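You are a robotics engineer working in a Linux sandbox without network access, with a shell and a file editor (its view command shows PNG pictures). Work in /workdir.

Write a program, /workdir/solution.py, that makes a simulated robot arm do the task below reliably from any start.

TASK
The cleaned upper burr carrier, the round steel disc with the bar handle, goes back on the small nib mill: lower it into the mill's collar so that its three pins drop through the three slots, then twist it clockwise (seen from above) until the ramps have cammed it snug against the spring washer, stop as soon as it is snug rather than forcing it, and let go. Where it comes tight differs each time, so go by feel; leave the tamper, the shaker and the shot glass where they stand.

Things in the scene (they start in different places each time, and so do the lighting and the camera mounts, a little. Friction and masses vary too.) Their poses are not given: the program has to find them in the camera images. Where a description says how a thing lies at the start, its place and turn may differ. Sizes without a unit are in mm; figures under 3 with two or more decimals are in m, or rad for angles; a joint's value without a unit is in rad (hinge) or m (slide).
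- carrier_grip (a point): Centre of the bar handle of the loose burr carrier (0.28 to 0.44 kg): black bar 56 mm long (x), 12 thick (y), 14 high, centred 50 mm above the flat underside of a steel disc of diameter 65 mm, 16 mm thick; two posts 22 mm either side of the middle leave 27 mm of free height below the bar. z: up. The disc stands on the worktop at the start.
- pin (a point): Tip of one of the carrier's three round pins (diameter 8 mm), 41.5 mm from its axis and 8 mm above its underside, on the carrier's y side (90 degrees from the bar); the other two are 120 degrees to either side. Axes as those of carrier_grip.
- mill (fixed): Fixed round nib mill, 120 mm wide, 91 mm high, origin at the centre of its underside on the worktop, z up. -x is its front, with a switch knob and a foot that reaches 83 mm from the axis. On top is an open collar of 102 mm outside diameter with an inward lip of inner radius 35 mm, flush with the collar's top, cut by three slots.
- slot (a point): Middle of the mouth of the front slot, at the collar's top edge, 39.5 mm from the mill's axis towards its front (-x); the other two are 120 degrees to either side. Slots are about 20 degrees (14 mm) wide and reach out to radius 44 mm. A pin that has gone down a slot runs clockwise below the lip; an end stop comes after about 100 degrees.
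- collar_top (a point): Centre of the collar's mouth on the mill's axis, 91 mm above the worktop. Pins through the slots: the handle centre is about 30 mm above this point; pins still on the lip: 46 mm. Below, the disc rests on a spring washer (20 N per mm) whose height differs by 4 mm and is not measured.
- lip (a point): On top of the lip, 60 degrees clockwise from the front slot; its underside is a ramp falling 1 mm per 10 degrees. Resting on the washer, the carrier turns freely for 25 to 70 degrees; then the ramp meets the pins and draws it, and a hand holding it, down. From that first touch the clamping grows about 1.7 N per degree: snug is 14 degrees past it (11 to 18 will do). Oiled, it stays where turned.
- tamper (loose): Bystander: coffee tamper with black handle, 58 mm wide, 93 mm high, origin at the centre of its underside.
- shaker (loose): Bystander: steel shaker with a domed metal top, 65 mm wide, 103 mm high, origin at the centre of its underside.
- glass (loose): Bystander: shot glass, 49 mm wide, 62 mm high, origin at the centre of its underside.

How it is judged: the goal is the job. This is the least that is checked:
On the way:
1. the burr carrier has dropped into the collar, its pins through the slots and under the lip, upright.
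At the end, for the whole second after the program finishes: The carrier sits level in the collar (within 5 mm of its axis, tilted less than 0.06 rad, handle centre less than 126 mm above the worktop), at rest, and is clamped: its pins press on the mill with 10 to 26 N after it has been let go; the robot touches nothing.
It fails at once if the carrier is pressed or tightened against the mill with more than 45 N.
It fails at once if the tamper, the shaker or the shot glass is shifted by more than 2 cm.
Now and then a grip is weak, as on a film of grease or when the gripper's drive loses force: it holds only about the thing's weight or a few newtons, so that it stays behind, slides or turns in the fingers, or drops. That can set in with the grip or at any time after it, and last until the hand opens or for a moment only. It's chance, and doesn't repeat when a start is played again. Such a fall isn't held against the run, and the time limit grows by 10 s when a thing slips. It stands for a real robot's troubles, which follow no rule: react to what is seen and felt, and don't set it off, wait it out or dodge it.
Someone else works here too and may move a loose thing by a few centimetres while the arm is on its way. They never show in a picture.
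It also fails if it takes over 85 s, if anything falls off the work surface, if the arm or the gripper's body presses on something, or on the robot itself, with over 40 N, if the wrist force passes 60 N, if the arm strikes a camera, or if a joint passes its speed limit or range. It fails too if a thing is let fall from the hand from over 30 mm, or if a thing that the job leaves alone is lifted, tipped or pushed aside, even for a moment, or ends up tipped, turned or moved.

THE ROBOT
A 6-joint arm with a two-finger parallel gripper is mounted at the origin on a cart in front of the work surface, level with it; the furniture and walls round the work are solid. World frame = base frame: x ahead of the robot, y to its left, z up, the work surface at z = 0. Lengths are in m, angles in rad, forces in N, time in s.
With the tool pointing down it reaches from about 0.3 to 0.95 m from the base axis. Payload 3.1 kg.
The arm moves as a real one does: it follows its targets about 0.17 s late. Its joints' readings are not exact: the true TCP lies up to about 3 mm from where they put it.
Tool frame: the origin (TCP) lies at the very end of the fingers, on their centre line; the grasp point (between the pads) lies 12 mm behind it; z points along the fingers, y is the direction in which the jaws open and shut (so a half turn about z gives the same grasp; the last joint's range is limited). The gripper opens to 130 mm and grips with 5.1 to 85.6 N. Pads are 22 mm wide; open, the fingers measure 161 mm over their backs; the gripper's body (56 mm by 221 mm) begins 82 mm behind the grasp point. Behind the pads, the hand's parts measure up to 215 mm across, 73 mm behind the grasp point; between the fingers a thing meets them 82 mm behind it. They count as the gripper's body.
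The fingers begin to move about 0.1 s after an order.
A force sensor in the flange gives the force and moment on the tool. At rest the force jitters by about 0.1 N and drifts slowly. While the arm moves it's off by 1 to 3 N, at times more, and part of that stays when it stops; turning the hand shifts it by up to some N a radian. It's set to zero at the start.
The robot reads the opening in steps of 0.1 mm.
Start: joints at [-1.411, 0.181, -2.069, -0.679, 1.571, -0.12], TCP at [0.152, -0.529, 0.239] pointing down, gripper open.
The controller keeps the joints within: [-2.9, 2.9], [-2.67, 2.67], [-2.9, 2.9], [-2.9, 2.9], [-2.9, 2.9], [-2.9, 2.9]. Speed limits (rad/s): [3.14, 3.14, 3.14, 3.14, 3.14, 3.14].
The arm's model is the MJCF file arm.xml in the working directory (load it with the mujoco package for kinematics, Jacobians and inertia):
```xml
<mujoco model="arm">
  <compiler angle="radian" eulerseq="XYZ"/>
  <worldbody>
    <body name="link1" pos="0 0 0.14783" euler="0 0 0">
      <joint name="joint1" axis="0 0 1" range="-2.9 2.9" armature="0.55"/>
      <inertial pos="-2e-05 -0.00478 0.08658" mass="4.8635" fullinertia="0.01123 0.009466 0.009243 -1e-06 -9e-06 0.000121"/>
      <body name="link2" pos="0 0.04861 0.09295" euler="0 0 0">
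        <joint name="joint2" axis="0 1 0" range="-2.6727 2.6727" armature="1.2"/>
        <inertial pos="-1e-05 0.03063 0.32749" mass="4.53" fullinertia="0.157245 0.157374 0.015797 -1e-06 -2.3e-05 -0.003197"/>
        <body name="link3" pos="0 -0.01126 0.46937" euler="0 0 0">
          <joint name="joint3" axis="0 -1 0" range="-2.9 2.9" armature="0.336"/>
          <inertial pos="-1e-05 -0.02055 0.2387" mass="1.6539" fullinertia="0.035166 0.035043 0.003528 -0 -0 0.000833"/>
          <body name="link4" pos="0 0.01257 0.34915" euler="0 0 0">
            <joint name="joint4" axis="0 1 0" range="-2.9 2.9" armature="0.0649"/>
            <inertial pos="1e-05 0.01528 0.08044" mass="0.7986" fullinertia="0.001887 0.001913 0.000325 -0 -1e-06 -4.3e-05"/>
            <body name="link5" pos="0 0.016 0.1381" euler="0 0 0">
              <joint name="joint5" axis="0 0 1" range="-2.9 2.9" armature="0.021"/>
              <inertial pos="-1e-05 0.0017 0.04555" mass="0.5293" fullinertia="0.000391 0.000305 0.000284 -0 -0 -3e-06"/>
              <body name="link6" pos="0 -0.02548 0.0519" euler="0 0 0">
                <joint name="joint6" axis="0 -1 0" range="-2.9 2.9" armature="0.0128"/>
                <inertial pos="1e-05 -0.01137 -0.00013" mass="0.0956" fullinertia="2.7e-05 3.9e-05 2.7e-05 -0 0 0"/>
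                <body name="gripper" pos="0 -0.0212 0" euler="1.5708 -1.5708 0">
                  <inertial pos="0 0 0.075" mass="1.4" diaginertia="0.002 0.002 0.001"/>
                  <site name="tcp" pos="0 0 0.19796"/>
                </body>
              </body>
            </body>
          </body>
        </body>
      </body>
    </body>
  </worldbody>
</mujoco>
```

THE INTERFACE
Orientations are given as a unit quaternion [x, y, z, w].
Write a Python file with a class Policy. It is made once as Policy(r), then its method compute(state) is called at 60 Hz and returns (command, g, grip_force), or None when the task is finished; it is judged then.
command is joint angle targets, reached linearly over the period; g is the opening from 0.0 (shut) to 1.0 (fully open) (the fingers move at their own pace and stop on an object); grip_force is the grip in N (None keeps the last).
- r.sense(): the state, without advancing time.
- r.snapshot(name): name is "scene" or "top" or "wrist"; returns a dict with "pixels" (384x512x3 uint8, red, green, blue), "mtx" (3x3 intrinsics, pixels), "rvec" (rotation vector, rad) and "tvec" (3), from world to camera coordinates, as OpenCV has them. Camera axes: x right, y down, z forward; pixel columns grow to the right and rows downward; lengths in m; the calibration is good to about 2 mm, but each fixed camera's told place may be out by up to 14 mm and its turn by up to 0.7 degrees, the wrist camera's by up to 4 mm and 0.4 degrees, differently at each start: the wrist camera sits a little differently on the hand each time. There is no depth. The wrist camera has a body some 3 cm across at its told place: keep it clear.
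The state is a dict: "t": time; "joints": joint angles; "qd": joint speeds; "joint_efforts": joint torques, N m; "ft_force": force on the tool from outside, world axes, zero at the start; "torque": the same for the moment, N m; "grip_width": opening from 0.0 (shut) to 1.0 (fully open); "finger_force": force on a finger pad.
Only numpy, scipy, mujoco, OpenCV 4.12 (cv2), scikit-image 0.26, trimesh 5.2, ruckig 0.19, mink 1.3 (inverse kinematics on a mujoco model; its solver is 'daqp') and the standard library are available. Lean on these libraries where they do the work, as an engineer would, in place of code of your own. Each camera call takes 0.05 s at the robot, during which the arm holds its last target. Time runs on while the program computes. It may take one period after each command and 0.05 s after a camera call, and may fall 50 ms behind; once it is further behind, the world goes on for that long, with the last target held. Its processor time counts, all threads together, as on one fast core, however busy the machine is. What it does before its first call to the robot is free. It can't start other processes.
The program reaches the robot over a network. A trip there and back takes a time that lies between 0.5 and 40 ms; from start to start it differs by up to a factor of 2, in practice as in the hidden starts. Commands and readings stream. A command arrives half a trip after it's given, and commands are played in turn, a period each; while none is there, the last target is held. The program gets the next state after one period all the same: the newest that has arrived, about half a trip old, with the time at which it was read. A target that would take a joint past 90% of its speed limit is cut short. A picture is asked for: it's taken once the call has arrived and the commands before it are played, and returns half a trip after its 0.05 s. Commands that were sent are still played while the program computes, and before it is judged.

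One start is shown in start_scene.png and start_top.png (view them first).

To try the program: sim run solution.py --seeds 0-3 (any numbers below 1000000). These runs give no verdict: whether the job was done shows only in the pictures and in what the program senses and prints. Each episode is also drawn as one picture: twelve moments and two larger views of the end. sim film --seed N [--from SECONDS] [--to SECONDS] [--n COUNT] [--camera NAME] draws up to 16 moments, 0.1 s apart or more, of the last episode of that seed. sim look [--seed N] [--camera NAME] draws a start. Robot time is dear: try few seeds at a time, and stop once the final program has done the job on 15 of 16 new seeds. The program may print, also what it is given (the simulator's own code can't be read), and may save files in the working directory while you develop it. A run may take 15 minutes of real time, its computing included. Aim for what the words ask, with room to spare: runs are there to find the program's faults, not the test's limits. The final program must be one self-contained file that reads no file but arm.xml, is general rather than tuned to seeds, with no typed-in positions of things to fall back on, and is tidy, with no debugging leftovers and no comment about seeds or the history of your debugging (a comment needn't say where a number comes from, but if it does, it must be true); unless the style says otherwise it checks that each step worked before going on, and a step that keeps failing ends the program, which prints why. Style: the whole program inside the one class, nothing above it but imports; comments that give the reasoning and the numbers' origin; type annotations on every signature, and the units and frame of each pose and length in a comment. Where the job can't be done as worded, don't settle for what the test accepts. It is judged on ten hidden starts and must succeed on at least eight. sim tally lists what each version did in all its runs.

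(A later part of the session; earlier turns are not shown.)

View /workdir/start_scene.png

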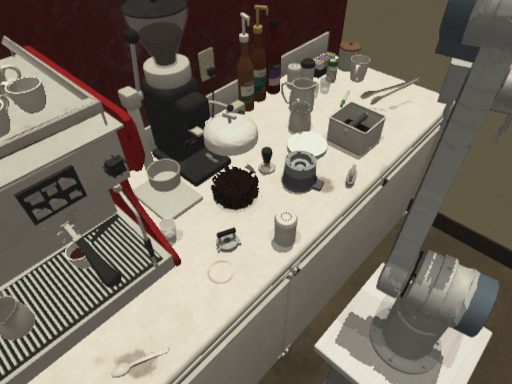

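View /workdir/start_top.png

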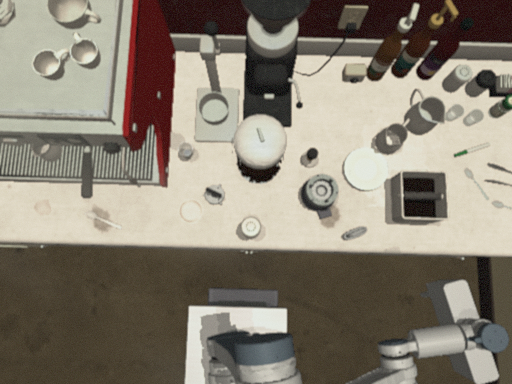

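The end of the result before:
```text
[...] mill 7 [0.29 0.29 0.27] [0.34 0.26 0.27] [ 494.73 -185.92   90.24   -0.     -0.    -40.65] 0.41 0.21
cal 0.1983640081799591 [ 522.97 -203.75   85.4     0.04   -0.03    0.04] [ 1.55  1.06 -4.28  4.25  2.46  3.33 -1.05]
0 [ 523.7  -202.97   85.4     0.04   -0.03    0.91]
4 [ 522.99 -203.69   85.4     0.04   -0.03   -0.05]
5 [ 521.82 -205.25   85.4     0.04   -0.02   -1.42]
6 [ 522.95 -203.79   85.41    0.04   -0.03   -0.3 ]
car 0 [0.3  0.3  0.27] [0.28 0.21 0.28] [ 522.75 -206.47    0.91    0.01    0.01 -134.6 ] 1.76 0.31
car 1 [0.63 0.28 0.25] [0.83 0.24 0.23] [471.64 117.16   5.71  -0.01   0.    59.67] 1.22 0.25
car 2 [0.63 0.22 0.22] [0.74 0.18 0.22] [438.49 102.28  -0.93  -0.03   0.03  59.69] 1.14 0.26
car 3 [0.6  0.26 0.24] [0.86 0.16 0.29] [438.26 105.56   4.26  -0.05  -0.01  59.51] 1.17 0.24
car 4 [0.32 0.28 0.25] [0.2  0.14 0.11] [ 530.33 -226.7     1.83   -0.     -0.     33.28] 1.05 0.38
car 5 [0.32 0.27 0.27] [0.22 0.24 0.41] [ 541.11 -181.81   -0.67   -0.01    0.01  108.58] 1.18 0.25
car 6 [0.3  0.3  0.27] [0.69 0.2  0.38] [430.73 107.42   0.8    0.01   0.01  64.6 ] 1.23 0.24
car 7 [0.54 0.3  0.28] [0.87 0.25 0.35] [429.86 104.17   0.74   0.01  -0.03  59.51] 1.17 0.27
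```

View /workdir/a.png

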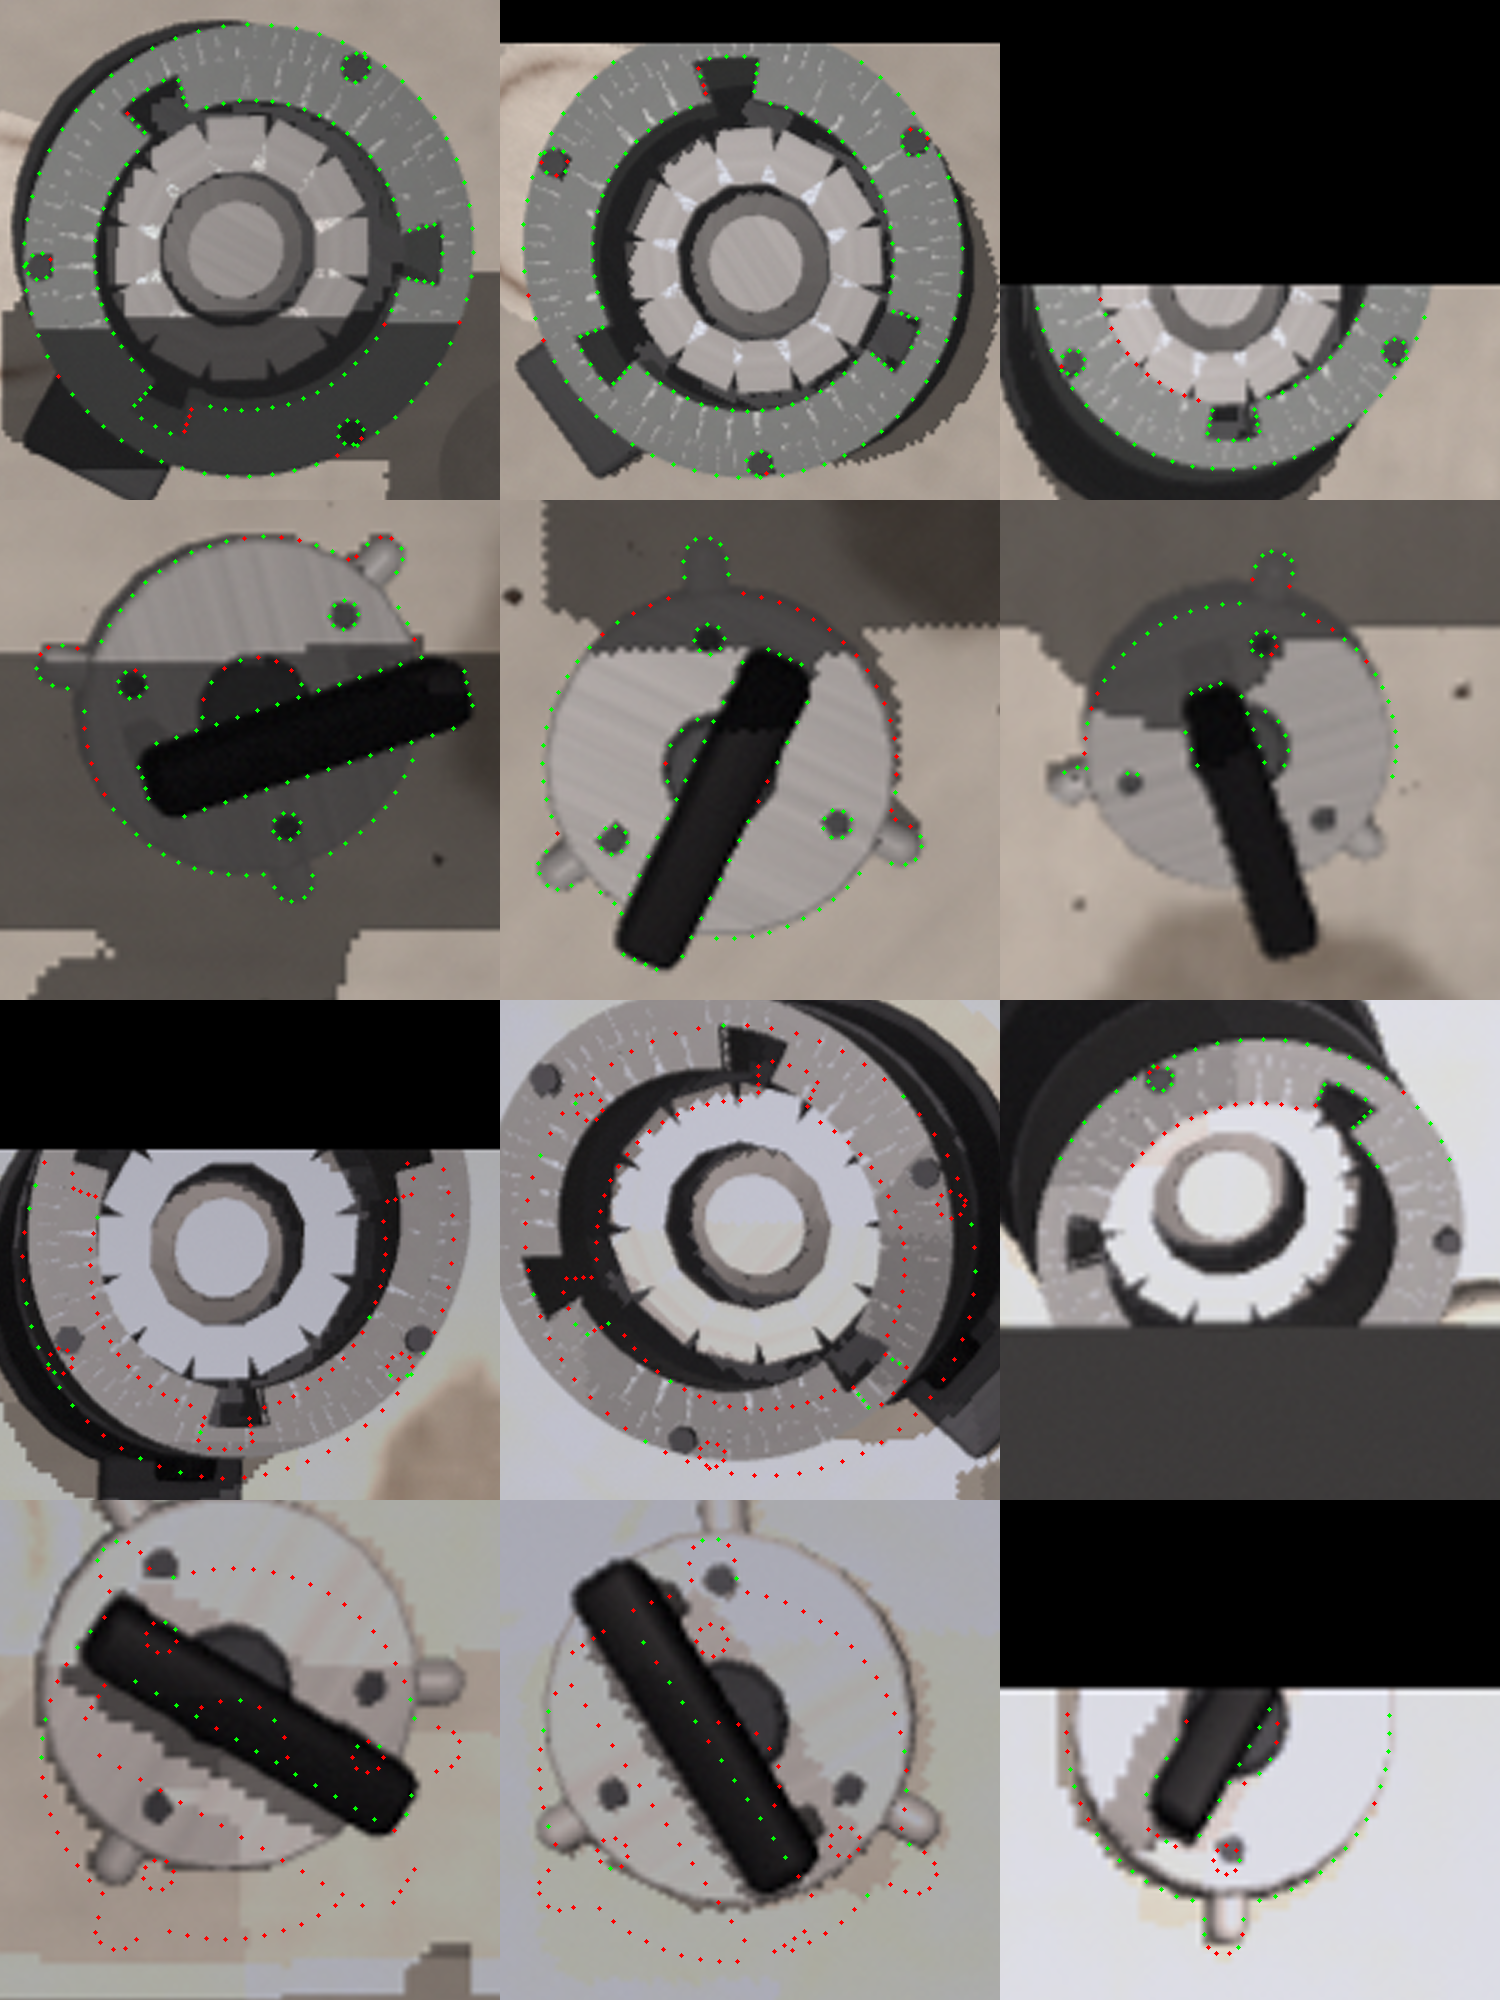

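```bash
cd /workdir; cat > solution.py <<'E'
from collections.abc import Callable, Generator, Sequence
from typing import Any

import cv2
import mink
import mujoco
import numpy as np
import ruckig
from scipy.ndimage import map_coordinates
from scipy.optimize import least_squares
from scipy.spatial.transform import Rotation


class Policy:
    """Puts the burr carrier back into the mill and twists it snug.

    Lengths are in m, angles in rad, forces in N and times in s unless a comment says otherwise.
    A "pose" is a 4x4 matrix, in the world frame unless its name or comment says otherwise.
    A "hand" is (x, y, z, yaw) of the TCP in the world frame, with the tool pointing down.
    The carrier's frame has its origin in the middle of its underside and x along the bar;
    the mill's frame has its origin at collar_top.
    The steps are generators: each yield lets one control period pass.
    """

    class Failure(Exception):
        """A step kept failing; the message says why."""

    Step = Generator[None, None, Any]
    View = dict[str, Any]

    DT = 1 / 60
    STROKE = 0.130
    COLLAR_Z = 0.091
    BAR_Z = 0.050
    ON_LIP_Z = 0.087
    SEATED_Z = 0.071
    GRIP_Z = 0.035
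    CARRY_Z = 0.158
    GRIP_FORCE = 60.0
    SWEEP = np.radians(86)
    JAR = (0.627, -0.056, 0.080, 0.315)
    MACHINE = (0.540, 0.245, 0.520)
    LANE_X = 0.42
    SURVEY = ((0.46, -0.16, 0.38, 0.0), (0.46, 0.04, 0.38, 0.0), (0.42, -0.06, 0.42, np.pi / 2), (0.46, -0.32, 0.38, 0.0))

    def __init__(self, r: Any) -> None:
        cv2.setNumThreads(1)
        self.robot = r
        self.model = mujoco.MjModel.from_xml_path("arm.xml")
        self.data = mujoco.MjData(self.model)
        self.ik = mink.Configuration(self.model)
        self.ik_task = mink.FrameTask("tcp", "site", position_cost=1.0, orientation_cost=1.0)
        self.mill_edges, self.carrier_edges = self._edge_models()
        self.mount_error = np.zeros(7)
        self.state = r.sense()
        self.history = [self.state]
        self.ik.update(np.array(self.state["joints"]))
        tool = self._tool()
        self.hand = np.r_[tool[:3, 3], self._yaw(tool)]
        self.opening = self.STROKE
        self.mill = np.eye(4)
        self.weight = 3.5
        self.steps = self._job()

    def compute(self, state: dict[str, Any]) -> tuple[np.ndarray, float, float] | None:
        self.state = state
        self.history = self.history[-59:] + [state]
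        try:
            next(self.steps)
        except StopIteration:
            return None
        except self.Failure as why:
            print(f"Stopped: {why}")
            return None
        rotation = mink.SO3.from_rpy_radians(np.pi, 0.0, self.hand[3])
        self.ik_task.set_target(mink.SE3.from_rotation_and_translation(rotation, self.hand[:3]))
        for _ in range(2):
            self.ik.integrate_inplace(mink.solve_ik(self.ik, [self.ik_task], 1.0, "daqp", 1e-8, limits=[]), 1.0)
        return self.ik.q.copy(), self.opening / self.STROKE, self.GRIP_FORCE

    def _note(self, *a) -> None:
        pass

    # ------------------------------------------------------------------ the job

    def _job(self) -> Step:
        self.mill, view = yield from self._survey(self.mill_edges, self.COLLAR_Z)
        carrier = self._locate(view, self.carrier_edges, [0.0], (0.47, -0.07), (0.15, 0.33))
        if carrier is None:
            carrier, _ = yield from self._survey(self.carrier_edges, 0.0)
        grasp_yaw, insert_yaw = self._plan(carrier)
        yield from self._calibrate(view, insert_yaw)
        carrier = yield from self._pick(carrier)
        held = yield from self._in_hand()
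        yield from self._insert(held)
        yield from self._twist()
        self.opening += 0.03
        yield from self._wait(0.8)
        yield from self._move(self.hand + (0, 0, 0.06, 0))
        view = yield from self._look()
        self._note("end", self._locate(view, self.carrier_edges, [self.SEATED_Z], self.mill[:2, 3], (0.02, 0.02)))

    def _survey(self, edges: np.ndarray, z: float) -> Step:
        for hand in self.SURVEY:
            yield from self._travel(np.array(hand))
            view = yield from self._look()
            pose = self._locate(view, edges, [z], (0.47, hand[1]), (0.15, 0.30))
            if pose is not None:
                return pose, view
        raise self.Failure("not found")

    def _calibrate(self, far: View, insert_yaw: float) -> Step:
        views, poses = [far], [self.mill]
        for yaw in (insert_yaw - self.SWEEP, insert_yaw):
            yield from self._travel(np.r_[self.mill[:2, 3], 0.145, yaw])
            view = yield from self._look()
            pose = self._locate(view, self.mill_edges, [self.COLLAR_Z], self.mill[:2, 3], (0.025, 0.025))
            if pose is None:
                raise self.Failure("mill")
            views.append(view)
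            poses.append(pose)
        matches = [self._match(v, self.mill_edges, p @ self._pose((0, 0, 0), self._wrap(self._yaw(self.mill) - self._yaw(p), 2 * np.pi / 3) + self._yaw(p) - self._yaw(p)) if False else p, 1.5) for v, p in zip(views, poses)]
        sigma = np.array([0.01, 0.01, 0.003, 0.004, 0.004, 0.1])
        pose = self._solve(views, matches, self.mill, sigma, 4.0, True)
        matches = [self._match(v, self.mill_edges, pose, 1.5) for v in views]
        self.mill = self._solve(views, matches, pose, sigma, 0.4, True)
        self._note("calib", self.mill, self.mount_error * 1e3, [self._score(v, self.mill_edges, self.mill) for v in views])

    def _pick(self, carrier: np.ndarray) -> Step:
        for height in (0.13, 0.075):
            for _ in range(4):
                yaw, _ = self._plan(carrier)
                yield from self._travel(np.r_[carrier[:2, 3], carrier[2, 3] + height, yaw])
                view = yield from self._look()
                seen = self._locate(view, self.carrier_edges, [carrier[2, 3]], carrier[:2, 3], (0.07, 0.07))
                moved = np.linalg.norm(seen[:2, 3] - carrier[:2, 3])
                carrier = seen
                self.opening = 0.045 if abs(np.sin(yaw - self._yaw(carrier))) < 0.7 else 0.085
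                if moved < 0.008:
                    break
        yaw, _ = self._plan(carrier)
        yield from self._move(np.r_[carrier[:2, 3], carrier[2, 3] + self.GRIP_Z, yaw], 0.08)
        yield from self._wait(0.3)
        empty = self._force()[2]
        self.opening = 0.0
        yield from self._wait(1.0)
        yield from self._move(self.hand + (0, 0, 0.015, 0), 0.05)
        yield from self._wait(0.4)
        self._note("weight", empty - self._force()[2], self.state["grip_width"] * self.STROKE)
        self.held = np.linalg.inv(self._tool()) @ self._pose((0, 0, 0.015)) @ carrier
        return carrier

    def _in_hand(self) -> Step:
        view = yield from self._look()
        pose, score = self._fit(view, self.carrier_edges, view["tool"] @ self.held, np.array([0.005, 0.005, 0.005, 0.03, 0.03, 0.05]), (6, 4, 2.5, 1.5))
        self.held = np.linalg.inv(view["tool"]) @ pose
        self._note("held", self.held, score)
        return self.held

    def _hand_for(self, z: float, yaw: float) -> np.ndarray:
        offset = Rotation.from_euler("xz", (np.pi, yaw)).apply(self.held[:3, 3])
        return np.r_[np.r_[self.mill[:2, 3], z] - offset, yaw]

    def _insert(self, held: np.ndarray) -> Step:
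        dz = self.mill[2, 3] - self.COLLAR_Z
        turn = -self._yaw(self.held)
        yaw = self._best_insertion(turn)[1]
        yield from self._travel(self._hand_for(0.123, yaw))
        yield from self._move(self._hand_for(self.ON_LIP_Z + dz + 0.010, yaw))
        yield from self._in_hand()
        yaw += self._wrap(-self._yaw(self.held) - turn) * -1
        yield from self._move(self._hand_for(self.ON_LIP_Z + dz + 0.004, yaw))
        yield from self._wait(0.4)
        hanging = self._force()[2]
        floor = self._hand_for(self.SEATED_Z + dz - 0.006, yaw)[2]
        while self._force(3)[2] - hanging < 2.0 and self.hand[2] > floor:
            self.hand[2] -= 0.004 * self.DT
            yield
        self.rest = hanging + self.weight
        for _ in range(90):
            self.hand[2] += np.clip(0.00012 * (self._force(3)[2] - self.rest), -0.003, 0.003) * self.DT
            yield
        self._note("seated", (self.hand[2] - floor - 0.006) * 1e3)
        yield from self._in_hand()

    def _twist(self) -> Step:
        z = self.hand[2]
        start = self.hand[3]
        self._note("twist")
        while self._force(3)[2] - self.rest > -3 and start - self.hand[3] < self.SWEEP:
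            self.hand = self._hand_for(0, self.hand[3] - np.radians(8) * self.DT)
            self.hand[2] = z
            yield
        self._note("touch", np.degrees(start - self.hand[3]))
        for _ in range(135):
            z += np.clip(0.00012 * (self._force(3)[2] - self.rest) - 0.0003, -0.003, 0.003) * self.DT
            self.hand = self._hand_for(0, self.hand[3] - np.radians(4) * self.DT)
            self.hand[2] = z
            yield
        for _ in range(90):
            self.hand[2] += np.clip(0.00012 * (self._force(3)[2] - self.rest), -0.003, 0.003) * self.DT
            yield
        yield from self._in_hand()

    # ------------------------------------------------------------------ planning

    def _clearance(self, hand: Sequence[float]) -> float:
        side = np.linspace(-0.1105, 0.1105, 9)
        parts = np.array([(x, y, 0.085, 0.0) for x in (-0.028, 0.028) for y in side] + [(0.069, 0.018, 0.155, 0.022), (0.0, 0.0, -0.04, 0.045)])
        c, s = np.cos(hand[3]), np.sin(hand[3])
        x, y = hand[0] + c * parts[:, 0] - s * parts[:, 1], hand[1] + s * parts[:, 0] + c * parts[:, 1]
        z, radius = hand[2] + parts[:, 2], parts[:, 3]
        jar = np.maximum(np.hypot(x - self.JAR[0], y - self.JAR[1]) - self.JAR[2] - radius, z - self.JAR[3])
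        dx, dy = self.MACHINE[0] - x, self.MACHINE[1] - y
        beside = np.hypot(np.maximum(dx, 0), np.maximum(dy, 0)) + np.minimum(np.maximum(dx, dy), 0)
        machine = np.maximum(beside - radius, z - self.MACHINE[2])
        return float(min(jar.min(), machine.min()))

    def _merit(self, xy: np.ndarray, z: float, yaws: np.ndarray) -> float:
        if np.abs(yaws - np.arctan2(xy[1], xy[0])).max() > 2.7:
            return -np.inf
        return min(0.025, *(self._clearance((*xy, z, yaw)) for yaw in yaws))

    def _best_insertion(self, turn: float) -> tuple[float, float]:
        # turn: the carrier's yaw less the hand's
        yaws = self._yaw(self.mill) + np.pi / 2 - turn + 2 * np.pi / 3 * np.arange(-4, 5)
        merits = [self._merit(self.mill[:2, 3], self.SEATED_Z + self.GRIP_Z, yaw - np.linspace(0, self.SWEEP, 12)) - 0.001 * abs(yaw - self.SWEEP / 2) for yaw in yaws]
        return max(merits), float(yaws[np.argmax(merits)])

    def _plan(self, carrier: np.ndarray) -> tuple[float, float]:
        options = []
        for quarter in range(-4, 5):
            yaw = self._yaw(carrier) + quarter * np.pi / 2
            pick = self._merit(carrier[:2, 3], self.GRIP_Z, np.array([yaw]))
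            place, insert_yaw = self._best_insertion(-quarter * np.pi / 2)
            merit = min(pick, place) - 0.012 * (quarter % 2) - 0.001 * abs(yaw - self.hand[3])
            options.append((merit, yaw, insert_yaw, pick, place, quarter))
        self._note("plan", np.array(max(options)))
        return max(options)[1:3]

    # ------------------------------------------------------------------ motion and feel

    def _travel(self, goal: np.ndarray) -> Step:
        start = self.hand.copy()
        if np.linalg.norm(goal[:2] - start[:2]) < 0.012 and abs(goal[3] - start[3]) < 0.1:
            yield from self._move(goal)
            return
        up, over = (np.r_[h[:2], max(h[2], self.CARRY_Z), h[3]] for h in (start, goal))
        needed = min(0.015, self._clearance(up), self._clearance(over)) - 0.002
        lane = [np.r_[min(h[0], self.LANE_X), h[1:]] for h in (up, over)]
        for via in ([], lane[:1], lane[1:], lane):
            path = [up, *via, over]
            if all(self._clearance(h) > needed for a, b in zip(path, path[1:]) for h in np.linspace(a, b, 16)):
                break
        for waypoint in (*path, goal):
            yield from self._move(waypoint)

    def _move(self, goal: np.ndarray, speed: float = 0.35) -> Step:
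        if np.allclose(goal, self.hand, atol=1e-5):
            return
        request, path = ruckig.InputParameter(4), ruckig.Trajectory(4)
        request.current_position, request.target_position = list(self.hand), list(goal)
        request.max_velocity = [speed] * 3 + [1.6]
        request.max_acceleration = [0.9] * 3 + [4.0]
        request.max_jerk = [6.0] * 3 + [25.0]
        request.synchronization = ruckig.Synchronization.Phase
        ruckig.Ruckig(4).calculate(request, path)
        for t in np.arange(self.DT, path.duration + self.DT, self.DT):
            self.hand = np.array(path.at_time(min(t, path.duration))[0])
            yield

    def _wait(self, seconds: float) -> Step:
        for _ in range(round(seconds / self.DT)):
            yield

    def _force(self, count: int = 10) -> np.ndarray:
        return np.mean([s["ft_force"] for s in self.history[-count:]], axis=0)

    def _tool(self, count: int = 1) -> np.ndarray:
        self.data.qpos[:] = np.mean([s["joints"] for s in self.history[-count:]], axis=0)
        mujoco.mj_kinematics(self.model, self.data)
        tool = self._pose(self.data.site_xpos[0])
        tool[:3, :3] = self.data.site_xmat[0].reshape(3, 3)
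        return tool

    # ------------------------------------------------------------------ geometry

    @staticmethod
    def _pose(xyz: Sequence[float], yaw: float = 0.0) -> np.ndarray:
        pose = np.eye(4)
        pose[:2, :2] = [[np.cos(yaw), -np.sin(yaw)], [np.sin(yaw), np.cos(yaw)]]
        pose[:3, 3] = xyz
        return pose

    @staticmethod
    def _nudge(pose: np.ndarray, step: np.ndarray) -> np.ndarray:
        change = np.eye(4)
        change[:3, :3], change[:3, 3] = cv2.Rodrigues(step[3:6])[0], step[:3]
        return pose @ change

    @staticmethod
    def _yaw(pose: np.ndarray) -> float:
        return float(np.arctan2(pose[1, 0], pose[0, 0]))

    @staticmethod
    def _wrap(angle: float, period: float = 2 * np.pi) -> float:
        return (angle + period / 2) % period - period / 2

    # ------------------------------------------------------------------ vision

    def _look(self) -> Step:
        yield from self._wait(0.4)
        shot = self.robot.snapshot("wrist")
        world_to_camera = self._pose(np.ravel(shot["tvec"]))
        world_to_camera[:3, :3] = cv2.Rodrigues(np.array(shot["rvec"], float))[0]
        return {
            "grey": cv2.GaussianBlur(shot["pixels"].astype(np.float32).mean(axis=2), (0, 0), 0.6),
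            "K": np.array(shot["mtx"]),
            "camera": np.linalg.inv(world_to_camera),
            "tool": self._tool(2),
            "opening": self.state["grip_width"] * self.STROKE,
        }

    def _locate(self, view: View, edges: np.ndarray, heights: Sequence[float], centre: Sequence[float], half: Sequence[float]) -> np.ndarray | None:
        sigma = np.array([0.01, 0.01, 0.003, 0.005, 0.005, 0.1])
        fits = [self._fit(view, edges, self._search(view, edges, z, centre, half), sigma) for z in heights]
        pose, score = max(fits, key=lambda fit: fit[1])
        self._note("locate", len(edges), pose, score)
        return pose if score > 0.55 else None

    def _edge_models(self) -> tuple[np.ndarray, np.ndarray]:
        def arc(centre: Sequence[float], radius: float, z: float, degrees: Sequence[float], dark: int) -> np.ndarray:
            normals = np.c_[np.cos(np.radians(degrees)), np.sin(np.radians(degrees))]
            return np.array([(*(centre + radius * n), z, *n, dark, 0) for n in normals])

        def line(ends: Sequence[Sequence[float]], z: float, count: int, normal: Sequence[float], dark: int, depth: float = 0) -> np.ndarray:
            return np.array([(*xy, z, *normal, dark, depth) for xy in np.linspace(*ends, count)])

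        def thrice(rows: list[np.ndarray], first: float) -> np.ndarray:
            copies = []
            for degrees in (first, first + 120, first + 240):
                copy, turn = np.vstack(rows), self._pose((0, 0, 0), np.radians(degrees))[:2, :2]
                copy[:, :2], copy[:, 3:5] = copy[:, :2] @ turn.T, copy[:, 3:5] @ turn.T
                copies.append(copy)
            return np.vstack(copies)

        mill = thrice([
            arc((0, 0), 51, 0, range(0, 120, 6), 0),
            arc((0, 0), 35, 0, range(15, 106, 6), 1),
            arc((0, 0), 44, 0, (-5, 0, 5), 1),
            line(((36.5, 5.5), (42, 6.6)), 0, 4, (-0.2, 0.98), 1),
            line(((36.5, -5.5), (42, -6.6)), 0, 4, (-0.2, -0.98), 1),
            arc((23.75, 41.14), 3, 0, range(0, 360, 45), 1),
        ], 180)
        disc = thrice([
            arc((0, 0), 32.5, 16, range(12, 109, 6), 0),
            arc((0, 0), 10.5, 16, range(0, 120, 20), 1),
            arc((24, 0), 2.7, 16, range(0, 360, 45), 1),
            line(((34.5, 4), (37.5, 4)), 8, 2, (0, 1), 0),
            line(((34.5, -4), (37.5, -4)), 8, 2, (0, -1), 0),
            arc((37.5, 0), 4, 8, (-50, -20, 20, 50), 0),
        ], 90)
        bar = [line(((-24, 6 * s), (24, 6 * s)), 50, 14, (0, s), 1, 4) for s in (1, -1)]
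        bar += [line(((28 * s, -3), (28 * s, 3)), 50, 4, (s, 0), 1, 4) for s in (1, -1)]
        to_metres = np.array([1e-3, 1e-3, 1e-3, 1, 1, 1, 1e-3])
        return mill * to_metres, np.vstack([disc, *bar]) * to_metres

    def _projection(self, view: View, mount_error: np.ndarray) -> np.ndarray:
        K = view["K"].copy()
        K[[0, 1], [0, 1]] *= 1 + mount_error[6]
        return K @ np.linalg.inv(self._nudge(view["camera"], mount_error))[:3]

    @staticmethod
    def _project(projection: np.ndarray, points: np.ndarray) -> np.ndarray:
        image = points @ projection[:, :3].T + projection[:, 3]
        return image[:, :2] / image[:, 2:]

    @staticmethod
    def _behind(points: np.ndarray, eye: np.ndarray, low: Sequence[float], high: Sequence[float]) -> np.ndarray:
        rays = eye - points + 1e-12
        a, b = (low - points) / rays, (high - points) / rays
        enter, leave = np.minimum(a, b).max(axis=1), np.maximum(a, b).min(axis=1)
        return (enter < leave) & (leave > 0)

    def _visible(self, view: View, edges: np.ndarray, pose: np.ndarray) -> np.ndarray:
        eye_world = self._nudge(view["camera"], self.mount_error)[:, 3]
        eye = np.linalg.solve(pose, eye_world)[:3]
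        rows = edges.copy()
        points = rows[:, :3]
        points[:, 2] -= edges[:, 6] * np.sign(((eye - points)[:, :2] * edges[:, 3:5]).sum(axis=1))
        hidden = np.zeros(len(points), bool)
        if edges is self.carrier_edges:
            for box in (((-0.029, -0.007, 0.044), (0.029, 0.007, 0.056)), ((0.017, -0.005, 0.017), (0.027, 0.005, 0.044)), ((-0.027, -0.005, 0.017), (-0.017, 0.005, 0.044))):
                hidden |= (points[:, 2] < 0.03) & self._behind(points, eye, *box)
            at_top = points + (eye - points) * ((0.016 - points[:, 2]) / (eye[2] - points[:, 2]))[:, None]
            hidden |= (points[:, 2] < 0.012) & (np.hypot(at_top[:, 0], at_top[:, 1]) < 0.0335)
        in_tool = np.linalg.solve(view["tool"], pose)
        points, eye = points @ in_tool[:3, :3].T + in_tool[:3, 3], np.linalg.solve(view["tool"], eye_world)[:3]
        gap = view["opening"] / 2
        for box in (((-0.013, gap - 0.001, -0.1), (0.013, gap + 0.018, 0.001)), ((-0.013, -gap - 0.018, -0.1), (0.013, 0.001 - gap, 0.001)), ((-0.1, -0.12, -0.13), (0.03, 0.12, -0.092))):
            hidden |= self._behind(points, eye, *box)
        return rows[~hidden]

    def _match(self, view: View, edges: np.ndarray, pose: np.ndarray, reach: float) -> tuple[np.ndarray, ...]:
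        rows = self._visible(view, edges, pose)
        projection = self._projection(view, self.mount_error) @ pose
        pixels = self._project(projection, rows[:, :3])
        inside = ((pixels > 3) & (pixels < np.array(view["grey"].shape[::-1]) - 4)).all(axis=1)
        rows, pixels = rows[inside], pixels[inside]
        tangent = self._project(projection, rows[:, :3] + 1e-4 * np.cross((0, 0, 1), rows[:, 3:6] * (1, 1, 0))) - pixels
        tangent /= np.linalg.norm(tangent, axis=1, keepdims=True)
        normal = np.c_[-tangent[:, 1], tangent[:, 0]]
        steps = np.arange(-reach - 1, reach + 1.01, 0.25)
        at = (pixels[:, None, None] + steps[:, None, None] * normal[:, None, None] + np.array([[-0.7], [0], [0.7]]) * tangent[:, None, None])
        strip = map_coordinates(view["grey"], [at[..., 1], at[..., 0]], order=1, mode="nearest")
        profile = strip.mean(axis=2)
        across = profile[:, 4:] - profile[:, :-4]
        across = np.where(rows[:, 5:6] > 0, across, np.abs(across))
        along = np.abs(strip[:, 3:-3, 2] - strip[:, 3:-3, 0]) / 1.4
        before, slope, after, steps = across[:, :-2], across[:, 1:-1], across[:, 2:], steps[3:-3]
        contrast = slope / (profile[:, 3:-3] + 10)
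        peaks = (slope >= before) & (slope > after) & (contrast > 0.015) & (slope > 1.5 * along)
        merit = peaks * np.sqrt(np.clip(contrast, 0, 0.15)) * np.exp(-0.5 * (steps / reach) ** 2)
        best = np.arange(len(rows)), merit.argmax(axis=1)
        offset = steps[best[1]] + 0.125 * (after - before)[best] / np.maximum((2 * slope - before - after)[best], 1e-6)
        found = merit[best] > 0
        return rows[found, :3], normal[found], (pixels + offset[:, None] * normal)[found], np.where(found, offset, np.inf)

    def _solve(self, views: list[View], matches: list[tuple[np.ndarray, ...]], pose: np.ndarray, sigma: np.ndarray, tolerance: float, calibrate: bool = False, start: np.ndarray | None = None) -> np.ndarray:
        scale = np.r_[sigma, [0.003] * 3, [0.005] * 3, 0.005] if calibrate else sigma

        def residuals(x: np.ndarray) -> np.ndarray:
            moved, mount = self._nudge(pose, x[:6] * sigma), (x * scale)[6:] if calibrate else self.mount_error
            miss = np.concatenate([((self._project(self._projection(view, mount) @ moved, points) - pixels) * normals).sum(axis=1) for view, (points, normals, pixels, _) in zip(views, matches)])
            return np.r_[np.sign(miss) * tolerance * np.sqrt(np.log1p((miss / tolerance) ** 2)) / 0.7, x]

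        guess = np.r_[np.zeros(6), self.mount_error][:len(scale)] / scale
        x = least_squares(residuals, guess, method="lm", max_nfev=10 * len(scale), xtol=1e-3, ftol=1e-4).x * scale
        if calibrate:
            self.mount_error = x[6:]
        return self._nudge(pose, x)

    def _score(self, view: View, edges: np.ndarray, pose: np.ndarray) -> float:
        offsets = self._match(view, edges, pose, 1.5)[3]
        return float((np.abs(offsets) < 0.8).sum() / max(len(offsets), 0.4 * len(edges)))

    def _fit(self, view: View, edges: np.ndarray, guess: np.ndarray, sigma: np.ndarray, reaches: Sequence[float] = (4, 2.5, 1.5)) -> tuple[np.ndarray, float]:
        pose = guess
        for reach in reaches:
            pose = self._solve([view], [self._match(view, edges, pose, reach)], pose, sigma, reach / 4)
        return pose, self._score(view, edges, pose)

    def _search(self, view: View, edges: np.ndarray, z: float, centre: Sequence[float], half: Sequence[float]) -> np.ndarray:
        cell, pad = 0.00175, 32
        size = (2 * np.array(half) / cell).astype(int) + 1
        corner = np.array(centre) - half
        origin = corner - (pad + 0.25) * cell
        projection, log_grey = self._projection(view, self.mount_error), np.log(view["grey"] + 10)
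        responses = {}
        for level in np.unique(edges[:, 2]):
            plane = np.array([[cell / 2, 0, origin[0]], [0, cell / 2, origin[1]], [0, 0, z + level], [0, 0, 1]])
            flat = cv2.warpPerspective(log_grey, projection @ plane, tuple(2 * (size + 2 * pad)), flags=cv2.INTER_LINEAR | cv2.WARP_INVERSE_MAP, borderMode=cv2.BORDER_REPLICATE)
            flat = cv2.resize(flat, tuple(size + 2 * pad), interpolation=cv2.INTER_AREA)
            gx, gy = (cv2.Sobel(flat, cv2.CV_32F, *order, scale=1 / 8) for order in ((1, 0), (0, 1)))
            norm = np.sqrt(gx * gx + gy * gy + 0.025 ** 2)
            gx, gy = gx / norm, gy / norm
            for k in range(8):
                c = cv2.addWeighted(gx, np.cos(k * np.pi / 8), gy, np.sin(k * np.pi / 8), 0)
                signed = cv2.GaussianBlur(c * np.abs(c), (3, 3), 0.6)
                responses[level, 1, k], responses[level, 1, k + 8] = signed, -signed
                responses[level, 0, k] = responses[level, 0, k + 8] = cv2.GaussianBlur(2 * c * c - gx * gx - gy * gy, (3, 3), 0.6)
        found = []
        for yaw in np.radians(range(0, 360, 6) if edges is self.carrier_edges else range(-60, 60, 4)):
            cells = np.rint(edges[:, :2] @ self._pose((0, 0, 0), yaw)[:2, :2].T / cell).astype(int) + pad
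            bins = np.rint((np.arctan2(edges[:, 4], edges[:, 3]) + yaw) * 8 / np.pi).astype(int) % 16
            total = np.zeros(size[::-1], np.float32)
            for (i, j), k, row in zip(cells.tolist(), bins.tolist(), edges.tolist()):
                total += responses[row[2], row[5], k][j:j + size[1], i:i + size[0]]
            _, votes, _, at = cv2.minMaxLoc(total)
            found.append((votes, yaw, at))
        _, yaw, at = max(found)
        return self._pose((*(corner + cell * np.array(at)), z), yaw)
E
python - <<'E'
import re
s=open('solution.py').read()
a=s.index('        matches = [self._match(v, self.mill_edges, p @');b=s.index('\n',a)
s=s[:a]+'        matches = [self._match(v, self.mill_edges, p, 1.5) for v, p in zip(views, poses)]'+s[b:]
open('solution.py','w').write(s)
E
cat > devtail.py <<'E'

import pickle as _pk, time as _tm
np.set_printoptions(precision=3,suppress=True,linewidth=200)
_Base=Policy
class _Rec:
    def __init__(s,r,o): s.r=r; s.o=o
    def sense(s): return s.r.sense()
    def snapshot(s,n):
        c=s.r.snapshot(n); s.o.shots.append(dict(c,t=s.o.state['t'],tool=s.o._tool(2),opening=s.o.state['grip_width']*.13,mount=s.o.mount_error.copy())); return c
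class Policy(_Base):
    def __init__(s,r):
        s.shots=[];s.log=[];s.notes=[]; s.fn='d/r_%d.pk'%int(_tm.time()*1000)
        super().__init__(_Rec(r,s))
    def _note(s,*a):
        s.notes.append((s.state['t'],a))
        def f(x):
            if isinstance(x,np.ndarray) and x.shape==(4,4): return np.r_[x[:3,3]*1e3,np.degrees(Rotation.from_matrix(x[:3,:3]).as_euler('xyz'))].round(2)
            if isinstance(x,float): return round(float(x),4)
            return x
        print('%.1f'%s.state['t'],*[f(x) for x in a])
    def compute(s,st):
        try: out=super().compute(st)
        except Exception:
            import traceback; print(traceback.format_exc()); out=None
        T=s._tool()
        s.log.append(np.r_[st['t'],s.hand,T[:3,3],s._yaw(T),st['ft_force'],st['torque'],st['grip_width']*.13,st['finger_force']])
        if out is None or (st['t']>83 and len(s.log)%60==0):
            _pk.dump((s.shots,np.array(s.log),s.notes),open(s.fn,'wb')); print(s.fn)
        return out
E
cat solution.py devtail.py > dev.py; sim run dev.py --seeds 0
```

```text
seed 0: ran (47.12 s, 0.43 s of it while the program computed)
  peaks (forces smoothed over 0.04 s; joint_speed as a share of its limit): {'wrist_N': 14.81, 'joint_speed': 0.72}
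  printed:
    2.0 locate 165 [461.88 108.67  94.01   0.08   0.15 -28.11] 0.8014
    2.0 locate 153 [ 436.94 -220.64    1.97   -0.11   -0.2   108.45] 0.8676
    2.0 plan [ 0.023 -1.249  0.033  0.025  0.024 -2.   ]
    4.8 locate 165 [464.68 108.36  92.73   0.01   0.06 -27.83] 0.8156
    7.6 locate 165 [462.22 105.69  92.79   0.06   0.35 -28.19] 0.8162
    7.6 calib [464.83 105.74  93.35  -0.29   0.   -28.05] [-2.025 -2.323 -0.87   0.594  8.837  2.177 -0.103] [0.8085106382978723, 0.8206896551724138, 0.8066666666666666]
    7.6 plan [ 0.023 -1.249  0.034  0.025  0.024 -2.   ]
    11.1 locate 153 [ 441.08 -222.78    2.15    0.09   -0.19  108.41] 0.8864
    11.1 plan [ 0.024 -1.249  0.034  0.025  0.024 -2.   ]
    12.2 locate 153 [ 441.36 -222.6     1.5     0.24   -0.1   108.45] 0.9153
    12.2 plan [ 0.024 -1.249  0.034  0.025  0.024 -2.   ]
    15.2 weight 3.8968 0.0116
    15.6 held [   0.19    0.09   34.69 -179.81    0.22  179.86] 0.9254
    20.2 held [  -0.08   -0.     35.76 -179.94    0.19 -179.94] 0.8657
    29.0 seated -5.4502
    29.4 held [  -0.31    0.09   35.85 -179.92    0.39 -179.97] 0.8
    29.4 twist
    39.6 touch 81.6
    43.8 held [  -0.01    0.34   36.01 -179.8     0.03  178.58] 0.7077
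    45.8 locate 153 [464.69 105.02  66.6    0.14   0.31  92.88] 0.708
    45.8 end [464.69 105.02  66.6    0.14   0.31  92.88]
    d/r_1799221507964.pk
seed 0 drawn, picture: /workdir/pics/film_4_0.png
1 run
```

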